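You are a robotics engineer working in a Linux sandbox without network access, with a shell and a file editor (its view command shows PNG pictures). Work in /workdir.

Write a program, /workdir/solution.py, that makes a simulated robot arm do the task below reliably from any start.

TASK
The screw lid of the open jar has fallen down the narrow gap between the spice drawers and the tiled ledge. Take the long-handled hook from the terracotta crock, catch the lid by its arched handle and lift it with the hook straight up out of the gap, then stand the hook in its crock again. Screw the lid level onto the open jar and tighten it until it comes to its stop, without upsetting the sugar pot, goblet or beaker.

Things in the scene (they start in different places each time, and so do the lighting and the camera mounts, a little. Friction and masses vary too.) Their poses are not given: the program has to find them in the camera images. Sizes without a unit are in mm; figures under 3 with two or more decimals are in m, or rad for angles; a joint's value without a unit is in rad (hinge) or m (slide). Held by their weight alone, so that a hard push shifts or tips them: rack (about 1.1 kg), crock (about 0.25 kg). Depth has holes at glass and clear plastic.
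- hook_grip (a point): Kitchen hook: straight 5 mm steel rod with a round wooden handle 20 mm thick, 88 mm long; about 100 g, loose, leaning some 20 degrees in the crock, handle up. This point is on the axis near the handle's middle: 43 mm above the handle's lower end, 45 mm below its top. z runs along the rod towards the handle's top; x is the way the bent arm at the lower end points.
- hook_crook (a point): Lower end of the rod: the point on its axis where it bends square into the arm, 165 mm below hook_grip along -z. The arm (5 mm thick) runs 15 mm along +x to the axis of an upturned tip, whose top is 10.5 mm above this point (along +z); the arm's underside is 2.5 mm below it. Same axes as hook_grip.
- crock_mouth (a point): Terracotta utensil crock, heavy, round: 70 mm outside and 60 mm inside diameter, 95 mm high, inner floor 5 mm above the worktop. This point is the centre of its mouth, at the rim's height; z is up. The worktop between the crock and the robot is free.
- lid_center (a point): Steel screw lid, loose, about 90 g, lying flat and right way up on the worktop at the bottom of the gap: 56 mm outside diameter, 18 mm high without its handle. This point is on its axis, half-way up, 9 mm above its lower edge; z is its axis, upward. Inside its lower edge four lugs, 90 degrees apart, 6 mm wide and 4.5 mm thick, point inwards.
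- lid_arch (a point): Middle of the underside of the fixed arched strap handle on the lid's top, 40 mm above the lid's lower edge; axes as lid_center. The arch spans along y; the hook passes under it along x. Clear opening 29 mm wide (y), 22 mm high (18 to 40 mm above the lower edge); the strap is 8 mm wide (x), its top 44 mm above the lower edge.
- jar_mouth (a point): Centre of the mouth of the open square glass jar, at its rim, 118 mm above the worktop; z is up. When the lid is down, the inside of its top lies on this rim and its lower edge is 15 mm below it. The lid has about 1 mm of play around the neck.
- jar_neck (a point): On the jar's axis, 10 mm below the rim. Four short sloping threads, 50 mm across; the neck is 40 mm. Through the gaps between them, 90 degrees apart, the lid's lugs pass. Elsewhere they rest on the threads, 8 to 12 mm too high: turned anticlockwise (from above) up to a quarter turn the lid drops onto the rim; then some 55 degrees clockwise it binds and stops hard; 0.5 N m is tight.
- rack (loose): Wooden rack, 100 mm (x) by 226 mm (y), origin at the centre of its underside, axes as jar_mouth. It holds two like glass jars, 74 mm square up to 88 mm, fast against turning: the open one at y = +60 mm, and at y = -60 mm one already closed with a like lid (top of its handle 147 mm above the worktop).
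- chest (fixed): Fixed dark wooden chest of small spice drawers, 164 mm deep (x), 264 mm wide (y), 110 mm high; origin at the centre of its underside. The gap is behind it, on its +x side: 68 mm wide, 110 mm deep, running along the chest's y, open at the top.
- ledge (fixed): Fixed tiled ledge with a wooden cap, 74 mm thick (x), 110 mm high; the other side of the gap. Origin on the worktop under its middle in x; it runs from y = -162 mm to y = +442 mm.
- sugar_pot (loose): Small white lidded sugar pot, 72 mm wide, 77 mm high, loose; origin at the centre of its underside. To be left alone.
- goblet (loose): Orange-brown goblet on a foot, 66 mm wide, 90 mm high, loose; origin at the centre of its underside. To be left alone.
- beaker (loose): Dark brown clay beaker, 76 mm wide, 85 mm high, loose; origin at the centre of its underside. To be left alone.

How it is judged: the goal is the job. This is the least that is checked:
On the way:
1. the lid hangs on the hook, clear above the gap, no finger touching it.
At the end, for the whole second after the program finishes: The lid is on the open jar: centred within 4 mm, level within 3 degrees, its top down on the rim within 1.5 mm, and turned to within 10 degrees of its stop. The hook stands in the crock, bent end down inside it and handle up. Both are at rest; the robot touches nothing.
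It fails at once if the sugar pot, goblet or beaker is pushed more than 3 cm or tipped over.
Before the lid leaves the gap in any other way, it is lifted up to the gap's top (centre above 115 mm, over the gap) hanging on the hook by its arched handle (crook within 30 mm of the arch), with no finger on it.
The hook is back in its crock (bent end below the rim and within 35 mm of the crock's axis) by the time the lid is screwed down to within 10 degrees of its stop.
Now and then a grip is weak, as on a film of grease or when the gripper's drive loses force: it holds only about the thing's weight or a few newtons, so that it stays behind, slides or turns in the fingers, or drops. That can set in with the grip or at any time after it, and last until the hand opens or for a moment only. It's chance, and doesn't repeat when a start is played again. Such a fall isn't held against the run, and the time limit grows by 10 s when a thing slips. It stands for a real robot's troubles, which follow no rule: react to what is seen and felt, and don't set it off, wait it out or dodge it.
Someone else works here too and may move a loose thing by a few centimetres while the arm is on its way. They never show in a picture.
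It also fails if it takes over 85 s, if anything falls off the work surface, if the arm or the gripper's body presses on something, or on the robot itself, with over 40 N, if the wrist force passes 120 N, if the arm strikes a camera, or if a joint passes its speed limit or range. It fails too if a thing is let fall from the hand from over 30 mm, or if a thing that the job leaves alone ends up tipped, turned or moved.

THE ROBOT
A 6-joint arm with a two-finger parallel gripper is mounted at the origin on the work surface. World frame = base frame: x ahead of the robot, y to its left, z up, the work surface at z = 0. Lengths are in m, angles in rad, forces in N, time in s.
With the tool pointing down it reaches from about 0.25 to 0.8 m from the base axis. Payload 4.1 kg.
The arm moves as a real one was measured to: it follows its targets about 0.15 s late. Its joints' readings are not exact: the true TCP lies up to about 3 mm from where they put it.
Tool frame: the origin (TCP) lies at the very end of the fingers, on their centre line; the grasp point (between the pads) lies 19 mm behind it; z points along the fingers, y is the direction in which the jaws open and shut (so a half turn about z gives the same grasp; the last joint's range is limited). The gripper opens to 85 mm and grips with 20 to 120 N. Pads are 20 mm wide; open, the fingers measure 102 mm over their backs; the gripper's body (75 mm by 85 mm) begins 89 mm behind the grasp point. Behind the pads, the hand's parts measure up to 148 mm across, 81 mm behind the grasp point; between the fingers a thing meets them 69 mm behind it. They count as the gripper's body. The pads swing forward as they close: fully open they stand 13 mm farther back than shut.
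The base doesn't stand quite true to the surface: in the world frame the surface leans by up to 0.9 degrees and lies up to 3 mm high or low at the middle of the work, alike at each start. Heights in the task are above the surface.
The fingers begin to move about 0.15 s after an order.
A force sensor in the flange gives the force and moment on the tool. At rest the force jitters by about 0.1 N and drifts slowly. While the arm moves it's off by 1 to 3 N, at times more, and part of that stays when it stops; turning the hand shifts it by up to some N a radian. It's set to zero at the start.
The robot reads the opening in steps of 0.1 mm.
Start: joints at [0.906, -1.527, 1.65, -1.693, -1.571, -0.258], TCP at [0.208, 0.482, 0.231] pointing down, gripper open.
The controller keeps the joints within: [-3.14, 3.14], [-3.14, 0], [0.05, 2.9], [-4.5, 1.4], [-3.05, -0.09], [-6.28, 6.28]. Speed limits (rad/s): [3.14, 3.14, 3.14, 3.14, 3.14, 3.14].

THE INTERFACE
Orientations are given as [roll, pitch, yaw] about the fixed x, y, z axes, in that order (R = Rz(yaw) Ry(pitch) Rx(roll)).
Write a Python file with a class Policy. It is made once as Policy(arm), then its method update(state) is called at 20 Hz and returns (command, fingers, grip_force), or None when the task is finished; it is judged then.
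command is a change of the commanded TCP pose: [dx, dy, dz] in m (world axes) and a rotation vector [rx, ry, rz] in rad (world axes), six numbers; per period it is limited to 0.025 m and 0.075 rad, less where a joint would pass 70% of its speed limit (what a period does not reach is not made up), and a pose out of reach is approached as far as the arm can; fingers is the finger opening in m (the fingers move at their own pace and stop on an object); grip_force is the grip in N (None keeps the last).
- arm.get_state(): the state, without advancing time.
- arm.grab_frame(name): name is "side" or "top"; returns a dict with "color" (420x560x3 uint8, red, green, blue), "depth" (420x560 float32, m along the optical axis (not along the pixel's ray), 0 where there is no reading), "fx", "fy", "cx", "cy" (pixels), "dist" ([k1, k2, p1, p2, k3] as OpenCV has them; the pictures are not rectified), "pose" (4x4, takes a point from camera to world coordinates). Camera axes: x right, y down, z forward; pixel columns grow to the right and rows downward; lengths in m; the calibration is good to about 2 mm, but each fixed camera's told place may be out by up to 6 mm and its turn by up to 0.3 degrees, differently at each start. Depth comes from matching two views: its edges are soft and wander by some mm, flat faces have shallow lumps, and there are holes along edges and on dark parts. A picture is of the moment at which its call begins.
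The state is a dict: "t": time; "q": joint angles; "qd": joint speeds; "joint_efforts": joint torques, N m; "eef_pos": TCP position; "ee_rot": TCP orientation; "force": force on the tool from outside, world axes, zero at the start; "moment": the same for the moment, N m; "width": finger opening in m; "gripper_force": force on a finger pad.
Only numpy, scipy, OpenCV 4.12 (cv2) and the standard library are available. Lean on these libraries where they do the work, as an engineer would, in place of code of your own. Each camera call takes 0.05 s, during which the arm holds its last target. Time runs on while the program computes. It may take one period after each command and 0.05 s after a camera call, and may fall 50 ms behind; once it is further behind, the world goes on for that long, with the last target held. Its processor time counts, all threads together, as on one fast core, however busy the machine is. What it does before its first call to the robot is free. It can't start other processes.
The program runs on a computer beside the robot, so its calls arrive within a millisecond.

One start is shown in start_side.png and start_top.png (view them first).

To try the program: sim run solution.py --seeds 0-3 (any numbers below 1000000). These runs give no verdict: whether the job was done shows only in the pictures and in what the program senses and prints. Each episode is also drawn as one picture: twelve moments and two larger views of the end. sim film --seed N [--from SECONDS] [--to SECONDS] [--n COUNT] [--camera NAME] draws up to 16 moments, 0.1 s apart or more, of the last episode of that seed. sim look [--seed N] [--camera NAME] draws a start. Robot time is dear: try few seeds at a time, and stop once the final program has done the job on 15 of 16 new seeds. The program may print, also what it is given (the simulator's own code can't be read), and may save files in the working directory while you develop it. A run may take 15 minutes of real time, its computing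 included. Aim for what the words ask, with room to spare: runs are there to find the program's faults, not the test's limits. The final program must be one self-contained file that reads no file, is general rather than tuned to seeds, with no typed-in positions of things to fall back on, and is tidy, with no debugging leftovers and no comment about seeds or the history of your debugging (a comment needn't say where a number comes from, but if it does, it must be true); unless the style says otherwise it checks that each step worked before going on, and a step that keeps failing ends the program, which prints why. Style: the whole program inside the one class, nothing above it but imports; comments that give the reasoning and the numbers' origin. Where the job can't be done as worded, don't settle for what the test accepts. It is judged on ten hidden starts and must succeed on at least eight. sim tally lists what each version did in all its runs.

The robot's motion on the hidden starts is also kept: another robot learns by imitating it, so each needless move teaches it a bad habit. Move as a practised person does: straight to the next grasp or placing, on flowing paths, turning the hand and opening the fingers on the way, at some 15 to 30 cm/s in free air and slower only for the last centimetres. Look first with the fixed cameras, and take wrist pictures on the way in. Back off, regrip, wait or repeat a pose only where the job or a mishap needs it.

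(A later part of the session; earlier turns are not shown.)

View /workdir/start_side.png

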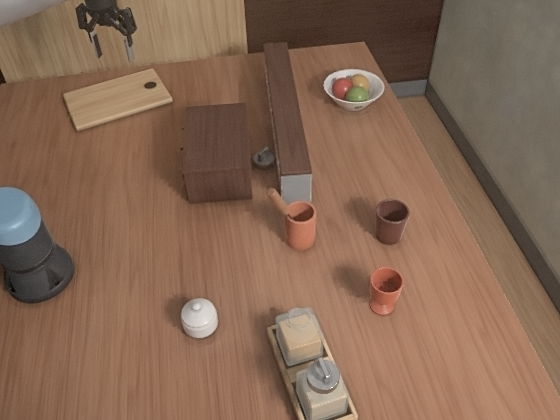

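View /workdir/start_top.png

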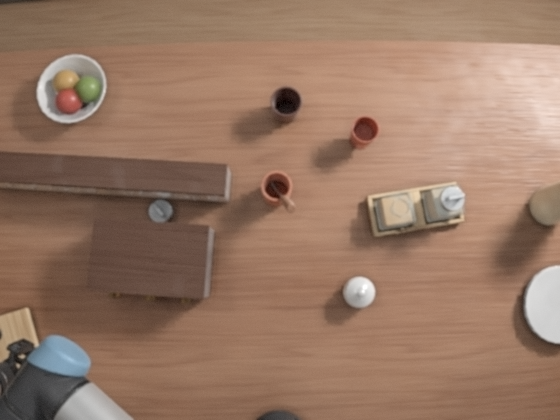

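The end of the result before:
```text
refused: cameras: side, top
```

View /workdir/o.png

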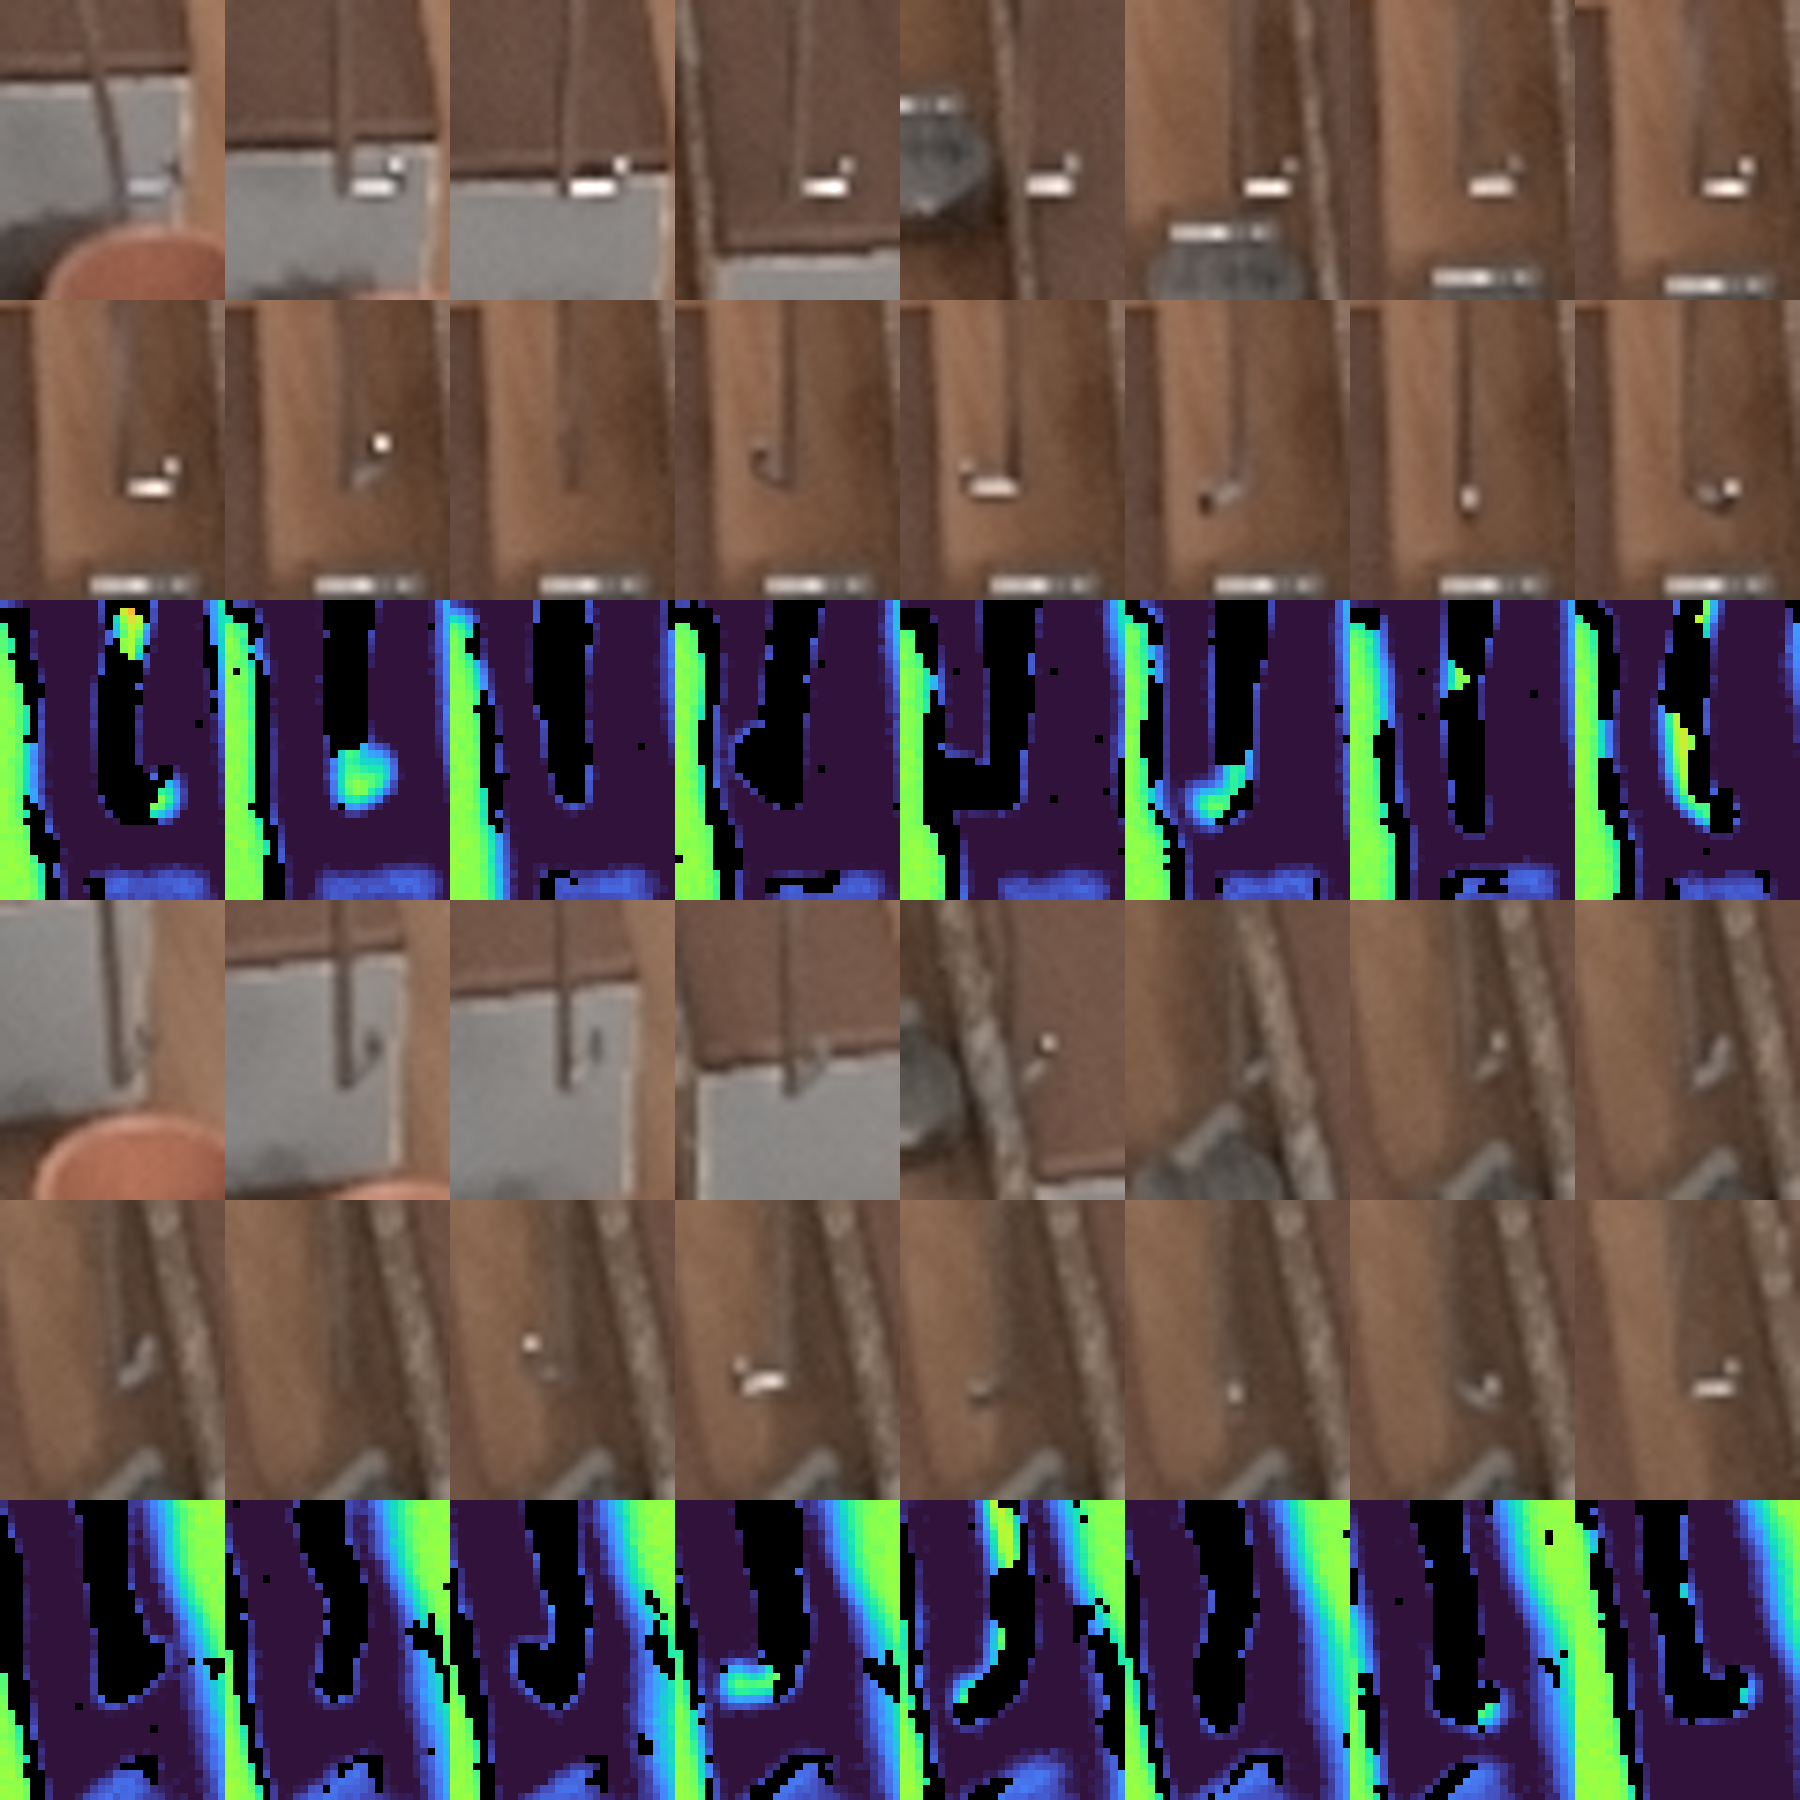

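```bash
cd /workdir; cat >> u.py <<'E'
def plot(t,series,name='p.png',W=1700,H=200):
    rows=[];t=np.array(t)
    for lab,Y in series:
        Y=np.array(Y,float).reshape(len(t),-1);im=np.full((H,W,3),255,np.uint8);lo,hi=np.nanmin(Y),np.nanmax(Y)+1e-9
        X=60+(t-t[0])/(t[-1]-t[0])*(W-70);st=1 if t[-1]-t[0]<40 else 2
        for s in np.arange(np.ceil(t[0]),t[-1],st):
            x=int(np.interp(s,t,X));cv2.line(im,(x,0),(x,H),(225,)*3);cv2.putText(im,'%d'%s,(x,H-3),0,.35,(0,0,0))
        for v in np.linspace(lo,hi,5):
            y=int(H-15-(v-lo)/(hi-lo)*(H-30));cv2.line(im,(60,y),(W,y),(225,)*3);cv2.putText(im,'%.3g'%v,(0,y+4),0,.4,(0,0,0))
        for y,c in zip(Y.T,[(0,0,220),(0,150,0),(220,0,0),(0,0,0)]):
            cv2.polylines(im,[np.c_[X,H-15-(y-lo)/(hi-lo)*(H-30)].astype(np.int32)],False,c,1,cv2.LINE_AA)
        cv2.putText(im,lab,(70,14),0,.5,(0,0,0));rows.append(im)
    cv2.imwrite(name,np.vstack(rows))
E
cat > v.py <<'E'
from u import *
from scipy.spatial.transform import Rotation as Rot
rows=[]
for k in (0,1):
    d=pickle.load(open('data/e1_%02d.pkl'%k,'rb'))
    fr=[x for x in d['frames'] if x[0]=='side'];bg=fr[0][2]['color'].astype(float);fr=fr[-16:]
    r1=[];r2=[]
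    for n,s,f in fr:
        R=Rot.from_euler('xyz',s['ee_rot']);c=proj(f,s['eef_pos']+R.apply([0,0,.11]))[0].astype(int)
        sl=np.s_[c[1]-35:c[1]+25,c[0]-15:c[0]+15]
        df=np.clip(128+300*np.log((f['color'][sl]+5.)/(bg[sl]+5)),0,255).astype(np.uint8)
        r1.append(cv2.resize(df[...,::-1],None,fx=7.5,fy=7.5,interpolation=0))
    rows+=[np.hstack(r1[:8]),np.hstack(r1[8:])]
cv2.imwrite('o.png',np.vstack(rows))
L=d['log'][1:];t=[s['t'] for s in L]
p=d['R'].inv().apply(np.array([s['eef_pos'] for s in L])-d['p']);c=np.array([s['cmd'][0] for s in L])
plot(t,[('p',p),('err mm',np.clip(1e3*(p-c),-3,3)),('F',[s['force'] for s in L]),('M',[s['moment'] for s in L]),('w',[s['width'] for s in L]),('gf',[s['gripper_force'] for s in L]),('qd',[s['qd'][2:] for s in L])])
E
python3 v.py
```

View /workdir/o.png

View /workdir/p.png

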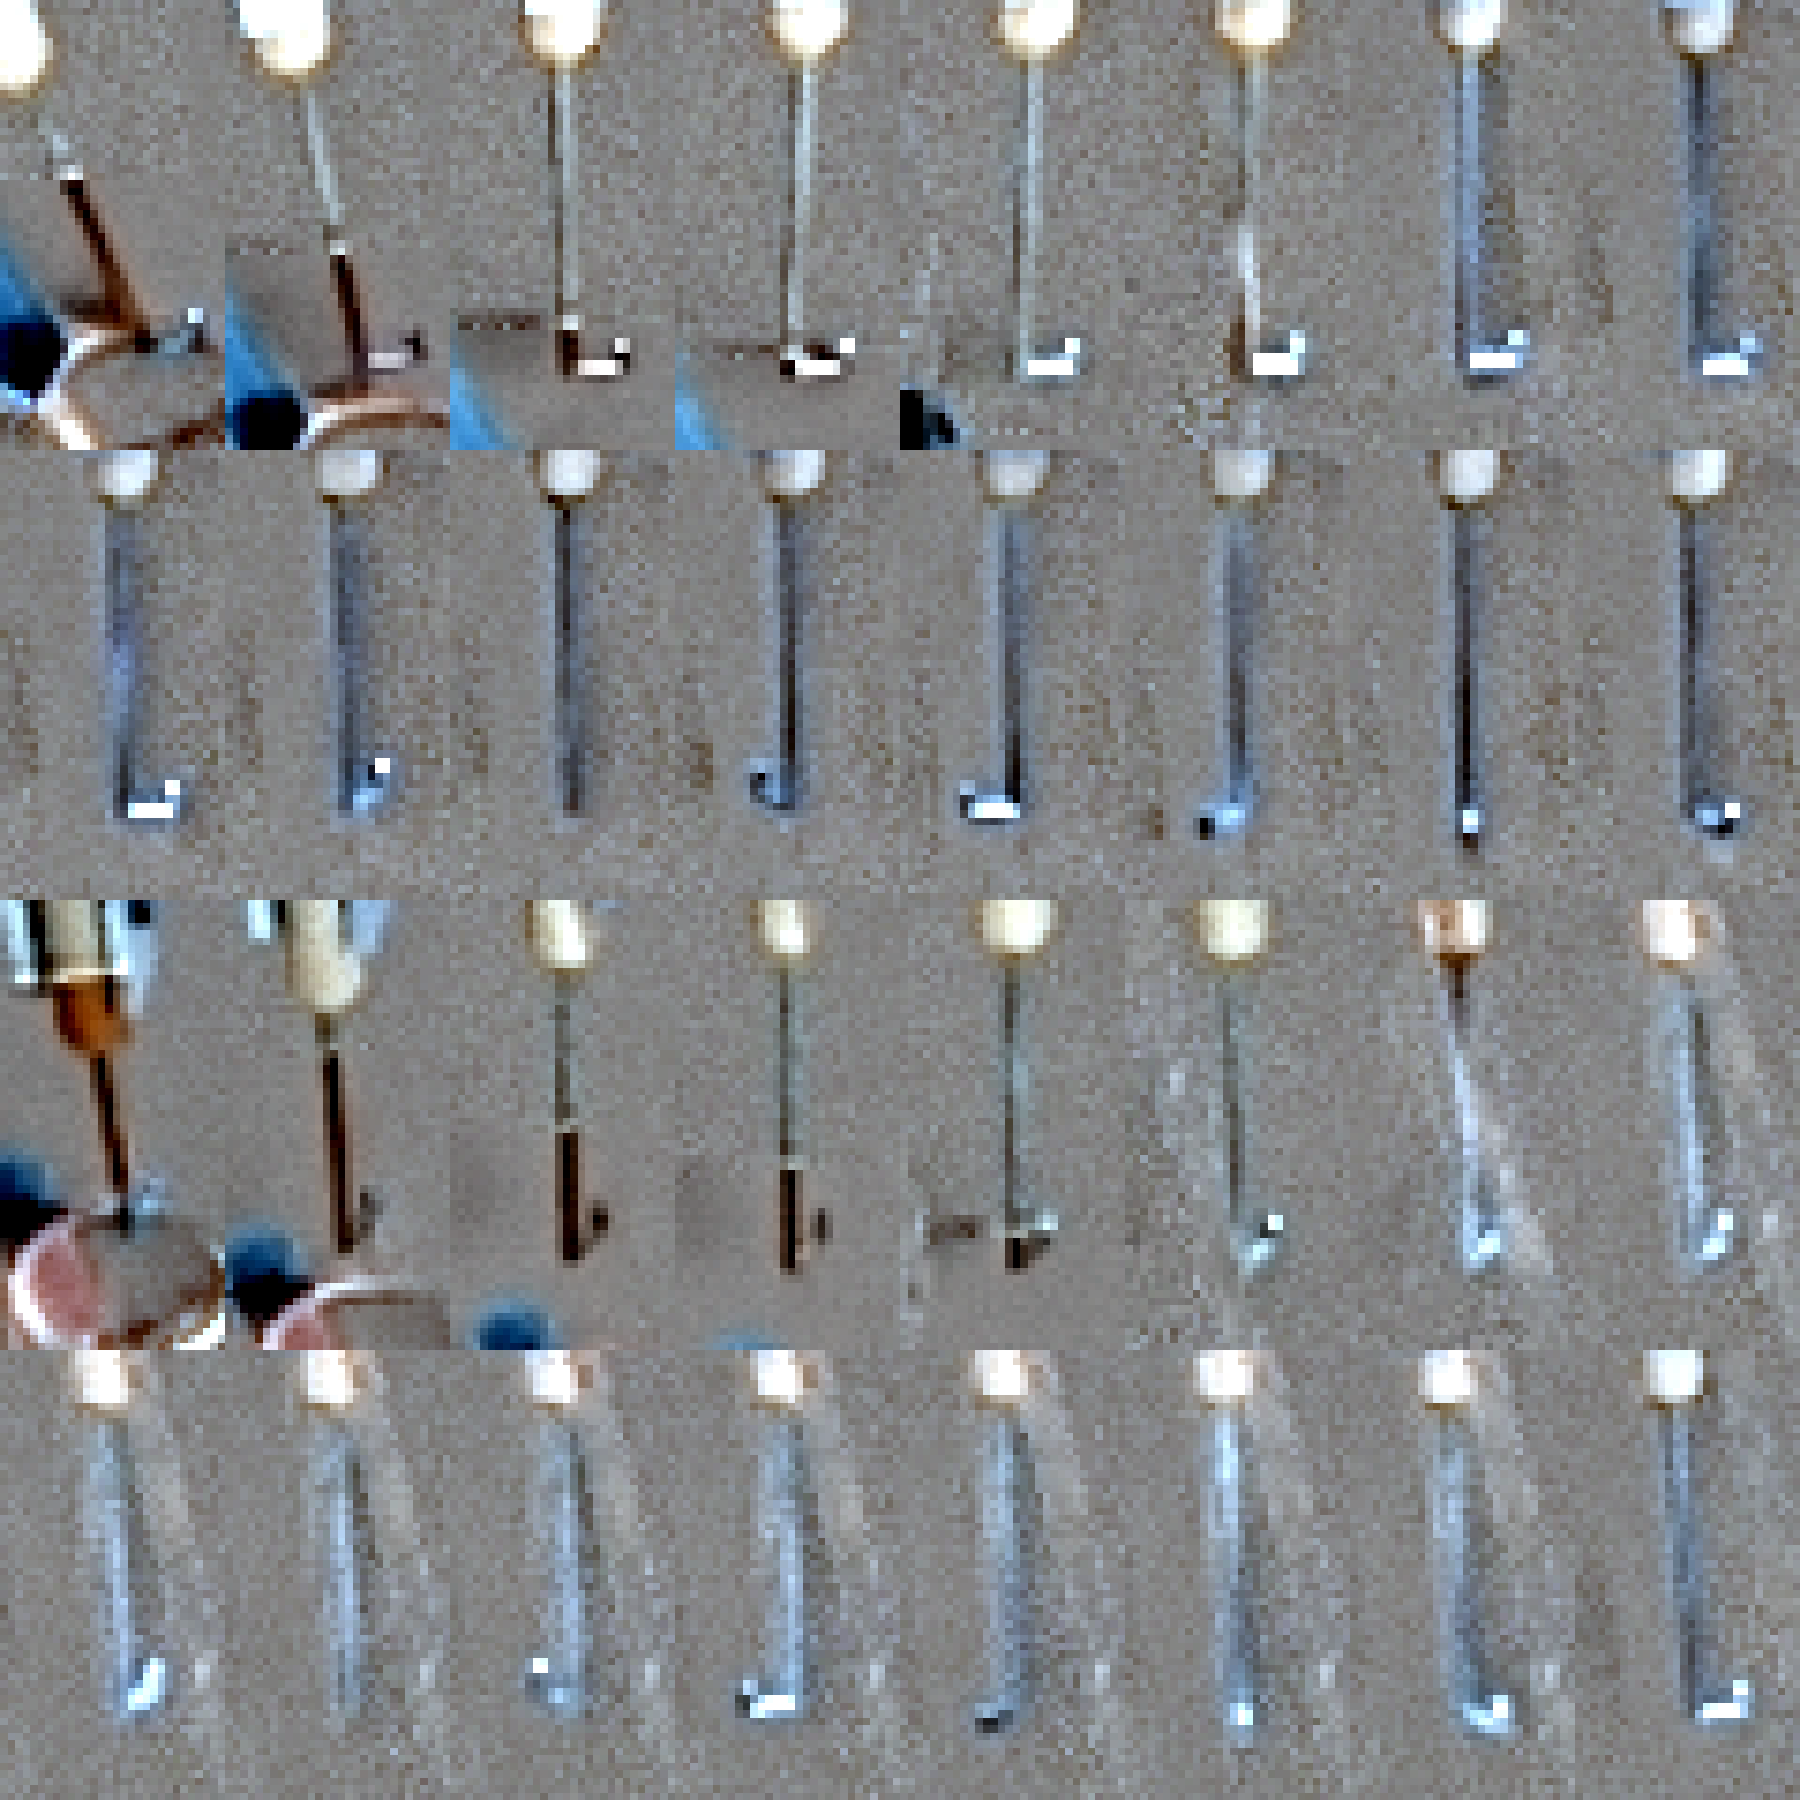

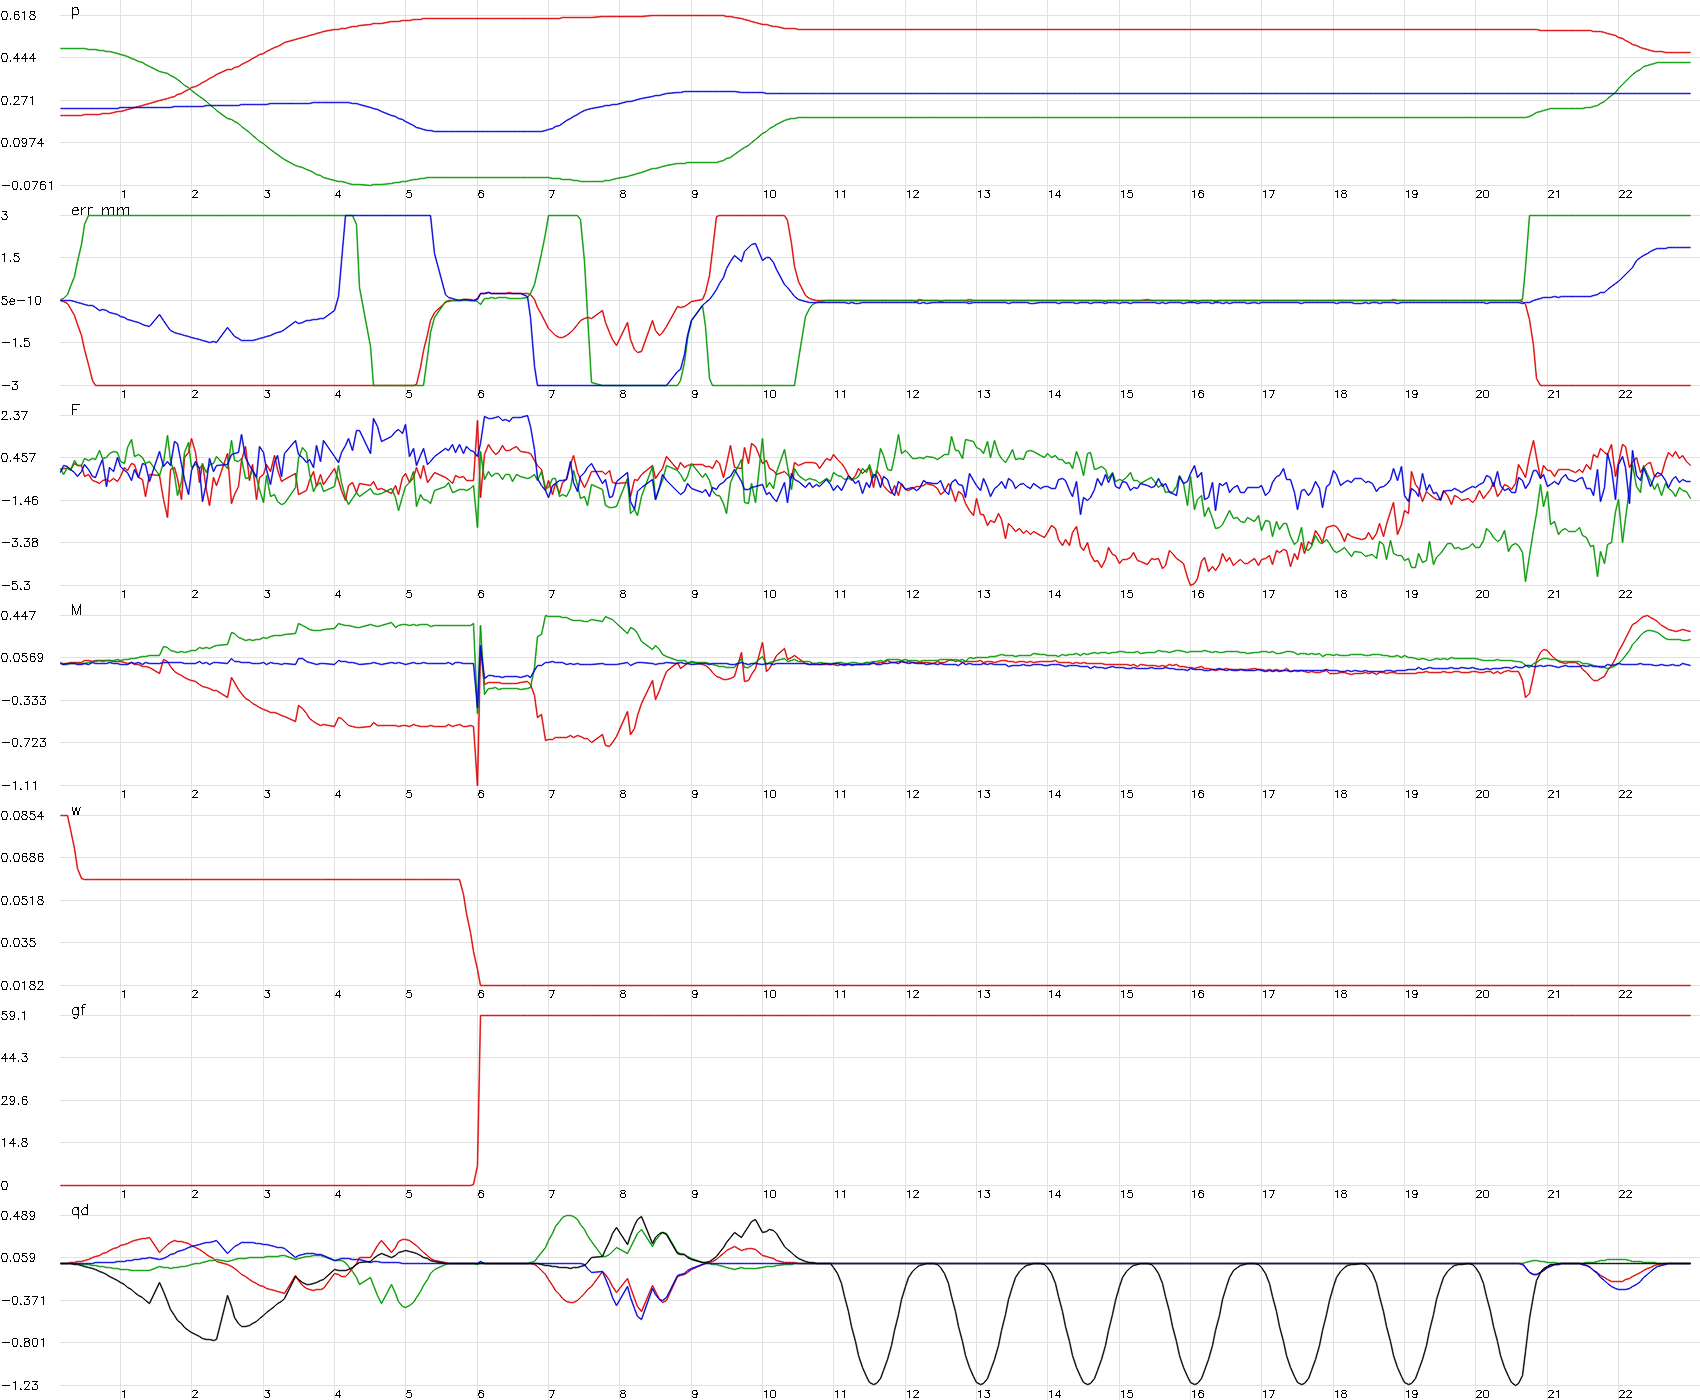

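```bash
cd /workdir; cat > v.py <<'E'
from rk import *
X=[[563.48,-306.55,-11.06],[515.61,-250.63,-1.61],[524.6,-251.39,4.65],[508.24,-262.61,15.91],[521.79,-250.95,-4.28],[507.43,-230.8,12.14],[484.55,-226.07,9.65],[504.61,-270.79,2.19]]
rows=[]
for k in (2,4,5,6):
    d=load(k);f=level(d['side'][0]);x=np.array(X[k])/[1e3,1e3,57.3]
    col=np.mean([g['color'] for g in d['side']],0).astype(np.float32)
    c=proj(f,[x[0],x[1]-.05,.1])[0].astype(int);x0,y0=c[0]-37,c[1]-45
    a=col[y0:y0+90,x0:x0+75];a=np.pad(a,((0,90-len(a)),(0,0),(0,0)),mode='edge');S=6
    ch=(a[...,0]-a[...,2])/(a[...,0]+a[...,2]);Y=a@[.299,.587,.114]
    ims=[cv2.resize(np.ascontiguousarray(a[...,::-1]),None,fx=S,fy=S,interpolation=cv2.INTER_CUBIC).clip(0,255).astype(np.uint8),cm(cv2.resize(ch,None,fx=S,fy=S,interpolation=cv2.INTER_CUBIC),-.05,.35),cv2.cvtColor(cv2.resize((Y-50)*1.6,None,fx=S,fy=S,interpolation=cv2.INTER_CUBIC).clip(0,255).astype(np.uint8),8)]
    ims.append(ims[0].copy())
    R=Rot.from_rotvec([0,0,x[2]]).as_matrix();o=np.array([x[0],x[1],0])
    for s in [box(.037,.088,.088),cyl(.02,.118,.118),cyl(.028,.121,.121)-[0,.12,0],cyl(.028,.103,.103)-[0,.12,0]]:
        p=(proj(f,s@R.T+o)-[x0,y0]+.5)*S-.5
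        cv2.polylines(ims[3],[cv2.convexHull((p*16).astype(np.int32))],True,(0,0,255),1,cv2.LINE_AA,4)
    rows.append(np.hstack(ims))
cv2.imwrite('o.png',np.vstack(rows))
E
python3 v.py
```

View /workdir/o.png

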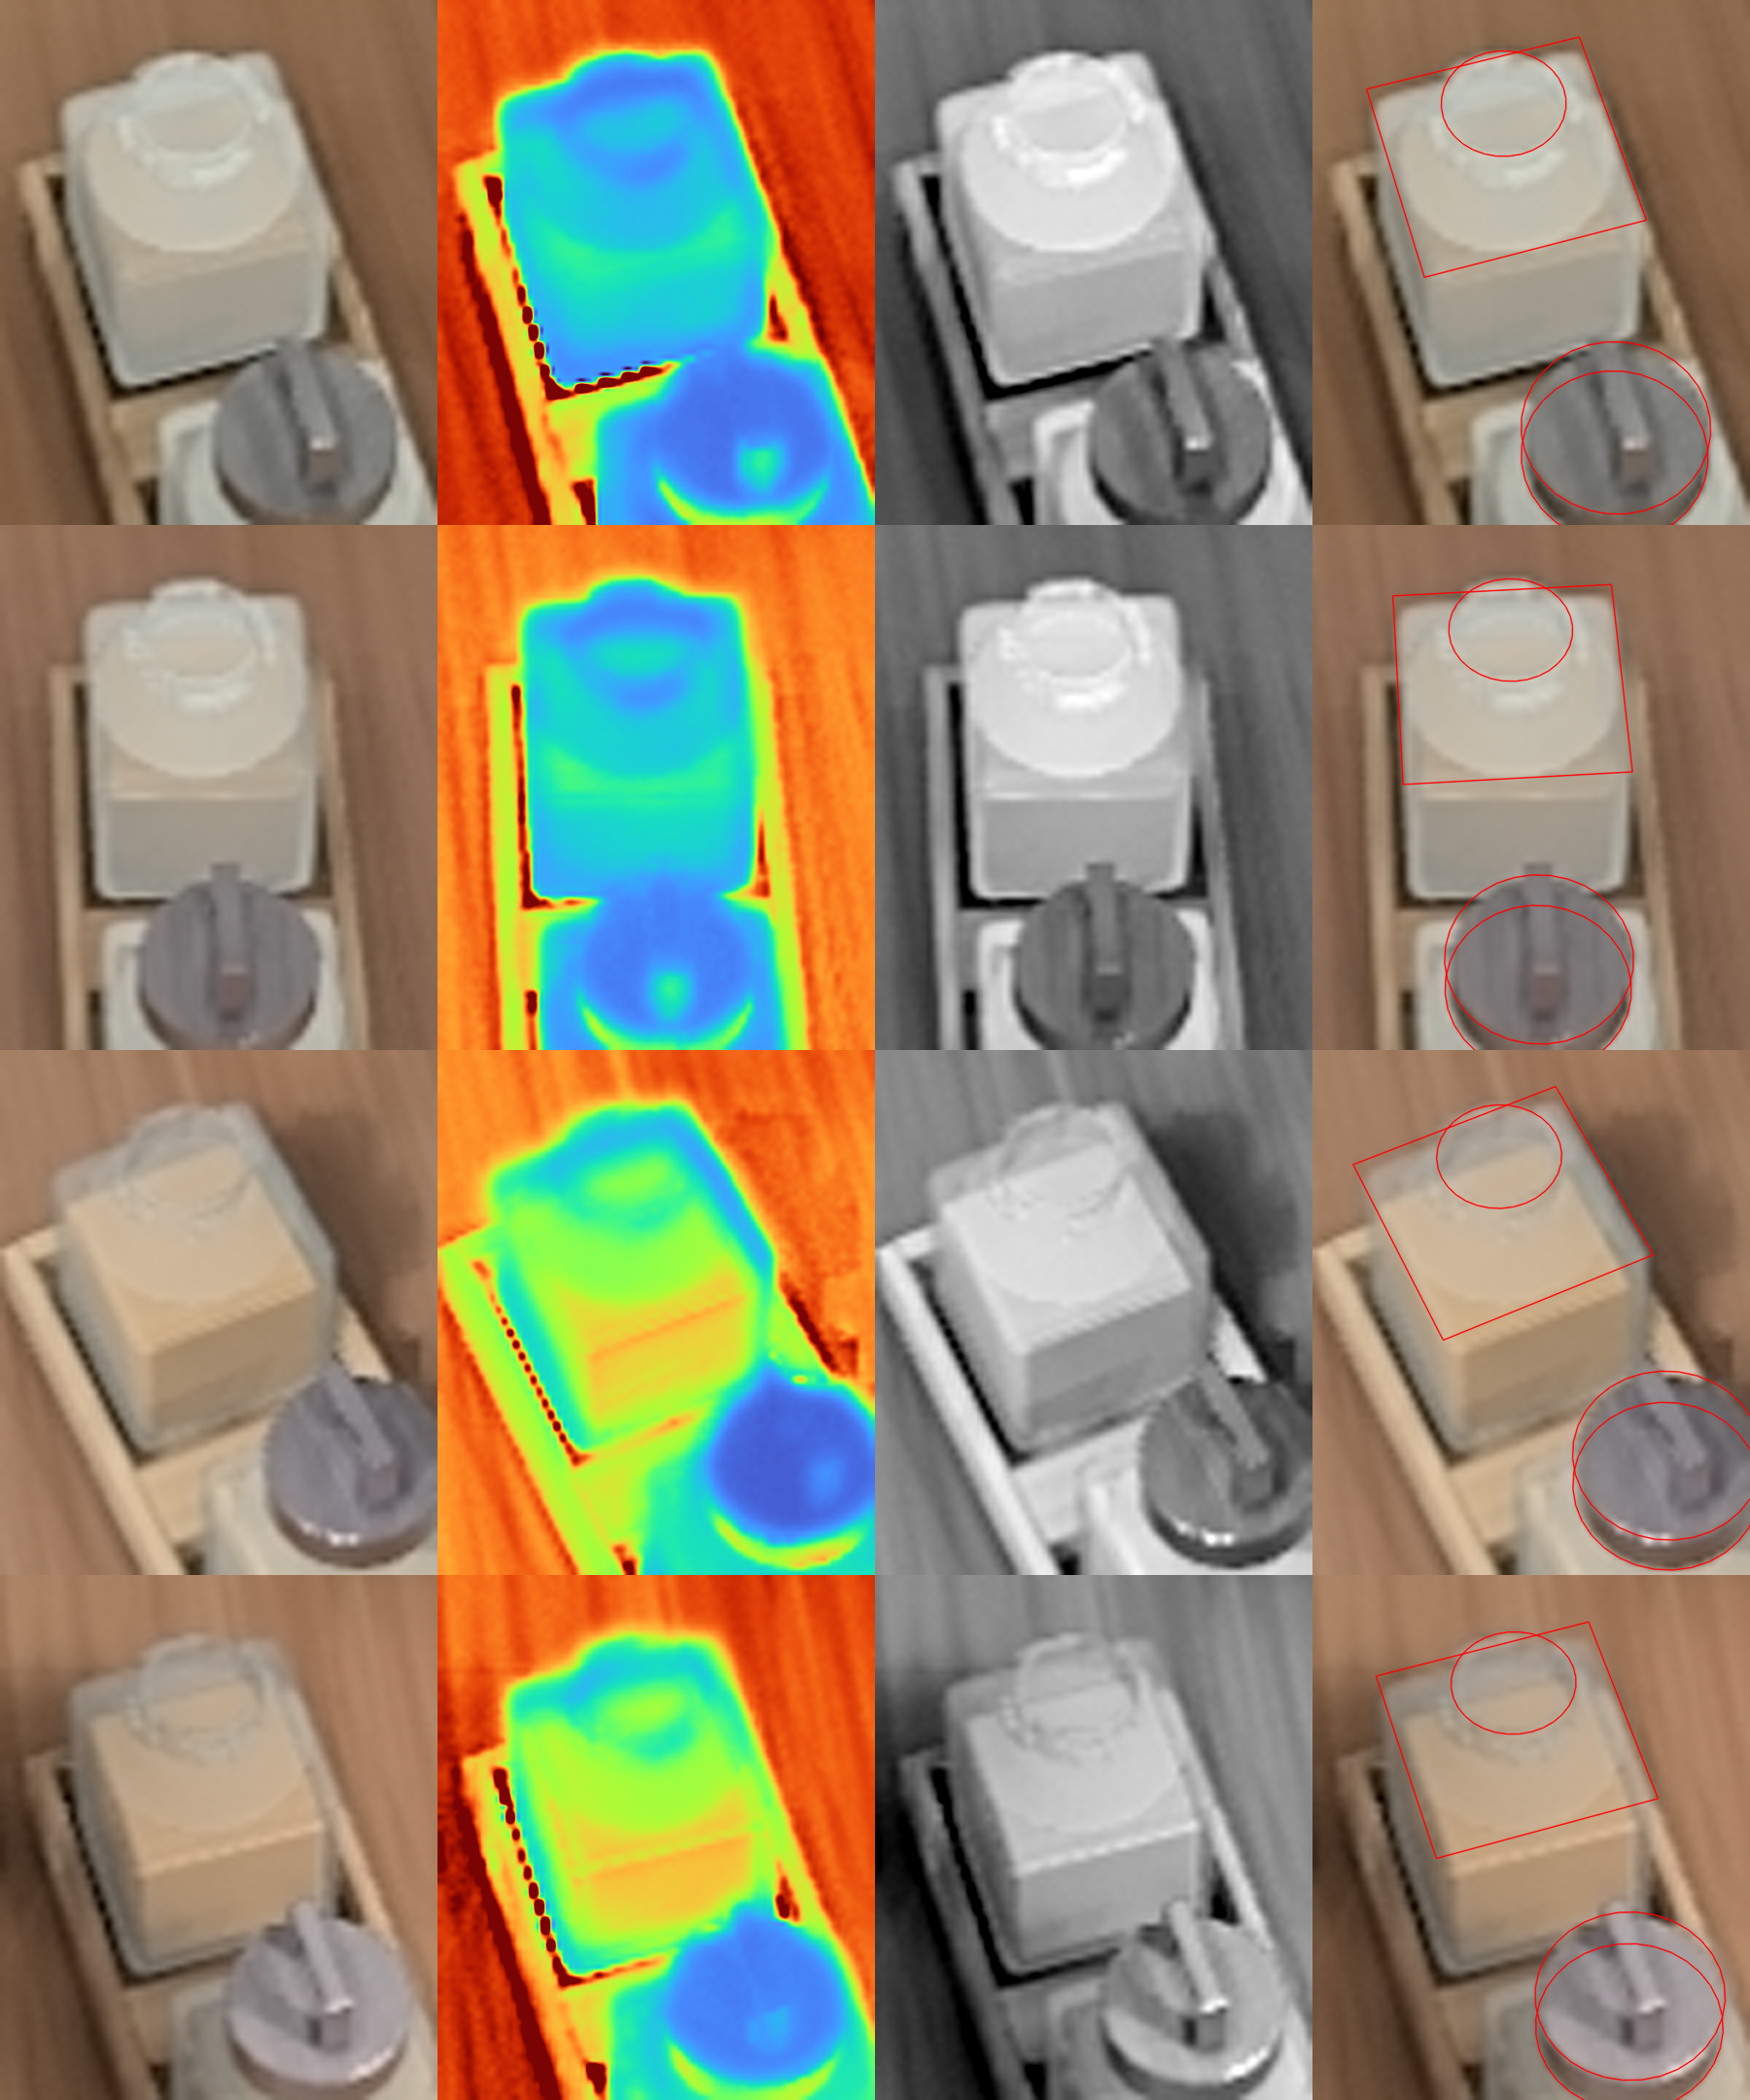

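```bash
cd /workdir; cat > v.py <<'E'
from rk import *
X=[[563.48,-306.55,-11.06],[515.61,-250.63,-1.61],[524.6,-251.39,4.65],[508.24,-262.61,15.91],[521.79,-250.95,-4.28],[507.43,-230.8,12.14],[484.55,-226.07,9.65],[504.61,-270.79,2.19]]
XT=[[567.7,-308.8,-9.9],[511.3,-240.6,-2],[522.4,-258.5,4.3],[508,-271,15.5],[525,-244.8,-5.1],[509.6,-234.8,11.8],[480,-234.9,9.7],[509.5,-276.4,1.6]]
def sil(f,S):
    uv=proj(f,S);i=cv2.convexHull(uv.astype(np.float32),returnPoints=False)[:,0];P=[];N=[]
    for a,b in zip(i,np.roll(i,-1)):
        e=uv[b]-uv[a];L=np.hypot(*e);n=max(1,int(L/1.5));s=(np.arange(n)[:,None]+.5)/n
        P.append(S[a]+s*(S[b]-S[a]));N.append(np.tile([e[1]/L,-e[0]/L],(n,1)))
    return np.vstack(P),np.vstack(N)
def find(f,P,N,reach):
    c=f['color'].astype(np.float32)+8;F=np.dstack([c@np.float32([.3,.59,.11])/120,2.5*(c[...,0]-c[...,2])/(c[...,0]+c[...,2])])
    s=np.arange(-reach-.75,reach+.76,.25);uv=(proj(f,P)[:,None]+s[:,None]*N[:,None]).astype(np.float32)
    pr=cv2.remap(F,uv,None,cv2.INTER_CUBIC,borderMode=cv2.BORDER_REPLICATE);g=np.linalg.norm(pr[:,6:]-pr[:,:-6],axis=2)
    w=np.maximum(g-.7*g.max(1,keepdims=True),0)
    return (w@s[3:-3])/(w.sum(1)+1e-9),g.max(1)
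ims=[]
for k in range(8):
  d=load(k)
  for cam,x in(('side',X[k]),('top',XT[k])):
    f=level(d[cam][0]);x=np.array(x)/[1e3,1e3,57.3];x0=x.copy()
    for reach in(2.5,1.5,1.5):
        R=Rot.from_rotvec([0,0,x[2]]).as_matrix();o=np.array([x[0],x[1],0])
        S=[s@R.T+o for s in(box(.037,.01,.082),cyl(.02,.1,.118),box(.037,.01,.082)-[0,.12,0],cyl(.028,.103,.121)-[0,.12,0])]
        Ps=[];Ns=[];I=[]
        for i,s in enumerate(S):
            P,N=sil(f,s);ok=(P[:,2]>.03)&(proj(f,P)[:,1]<415)
            if i<3:
              for j,t in enumerate(S):
                if j!=i: ok&=sd(proj(f,P),proj(f,t))>1.5
            Ps.append(P[ok]);Ns.append(N[ok]);I+=[i]*ok.sum()
        P=np.vstack(Ps);N=np.vstack(Ns);I=np.array(I);off,g=find(f,P,N,reach);uv=proj(f,P)
        J=np.array([((proj(f,P+1e-3*D)-uv)*N).sum(1)*1e3 for D in(np.array([1,0,0]),np.array([0,1,0]),np.cross([0,0,1],P-o))]+[I<3,I==3]).T
        r=least_squares(lambda z:J@z-off,np.zeros(5),jac=lambda z:J,loss='cauchy',f_scale=.3,x_scale='jac');x=x+r.x[:3]
    print(k,cam,x*[1e3,1e3,57.3],(x-x0)*[1e3,1e3,57.3],r.x[3:],np.median(abs(r.fun)).round(2),(abs(r.fun)<.5).mean().round(2))
    c=uv.mean(0).astype(int)-[55,55];im=cv2.resize(np.pad(f['color'],((0,60),(0,0),(0,0)))[c[1]:c[1]+110,c[0]:c[0]+110,::-1],None,fx=4,fy=4,interpolation=cv2.INTER_CUBIC)
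    for p,q in zip((uv+off[:,None]*N-c+.5)*4-.5,cm(-r.fun[None],-1,1)[0]): cv2.circle(im,tuple(p.round().astype(int).tolist()),2,q.tolist(),-1)
    ims.append(im)
cv2.imwrite('o.png',np.vstack([np.hstack(ims[i:i+4]) for i in(0,4,8,12)]))
E
python3 v.py
```

View /workdir/o.png

```text
0 side [ 563.95 -306.67  -10.97] [ 0.47 -0.12  0.09] [ 0.09 -0.21] 0.23 0.79
0 top [ 572.07 -312.1   -11.51] [ 4.37 -3.3  -1.61] [-1.04 -0.88] 0.12 0.88
1 side [ 516.5  -250.26   -1.67] [ 0.89  0.37 -0.06] [-0.19 -0.2 ] 0.34 0.57
1 top [ 512.58 -239.61   -2.05] [ 1.28  0.99 -0.05] [ 0.08 -0.11] 0.21 0.78
2 side [ 526.18 -251.24    4.56] [ 1.58  0.15 -0.09] [-0.41  0.32] 0.22 0.72
2 top [ 523.96 -258.47    4.18] [ 1.56  0.03 -0.12] [-0.16  0.58] 0.22 0.7
3 side [ 509.82 -262.27   15.35] [ 1.58  0.34 -0.56] [-0.46 -0.02] 0.29 0.64
3 top [ 508.   -270.72   15.34] [ 0.    0.28 -0.16] [-0.12 -0.09] 0.2 0.75
4 side [ 522.43 -250.5    -4.4 ] [ 0.64  0.45 -0.12] [-0.38 -0.29] 0.24 0.8
4 top [ 526.94 -246.48   -5.06] [ 1.94 -1.68  0.04] [-0.61  0.82] 0.17 0.82
5 side [ 508.81 -230.58   11.81] [ 1.38  0.22 -0.33] [-0.42 -0.15] 0.27 0.67
5 top [ 512.22 -232.7    10.7 ] [ 2.62  2.1  -1.1 ] [-0.14 -0.28] 0.54 0.47
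6 side [ 485.11 -226.4     9.58] [ 0.56 -0.33 -0.07] [-0.18 -0.16] 0.3 0.67
6 top [ 482.63 -234.68   10.1 ] [2.63 0.22 0.4 ] [-0.56 -0.19] 0.28 0.7
7 side [ 506.93 -271.21    1.88] [ 2.32 -0.42 -0.31] [0.2  0.13] 0.37 0.59
7 top [ 512.03 -275.48    1.69] [2.53 0.92 0.09] [-0.03 -0.09] 0.23 0.79
```

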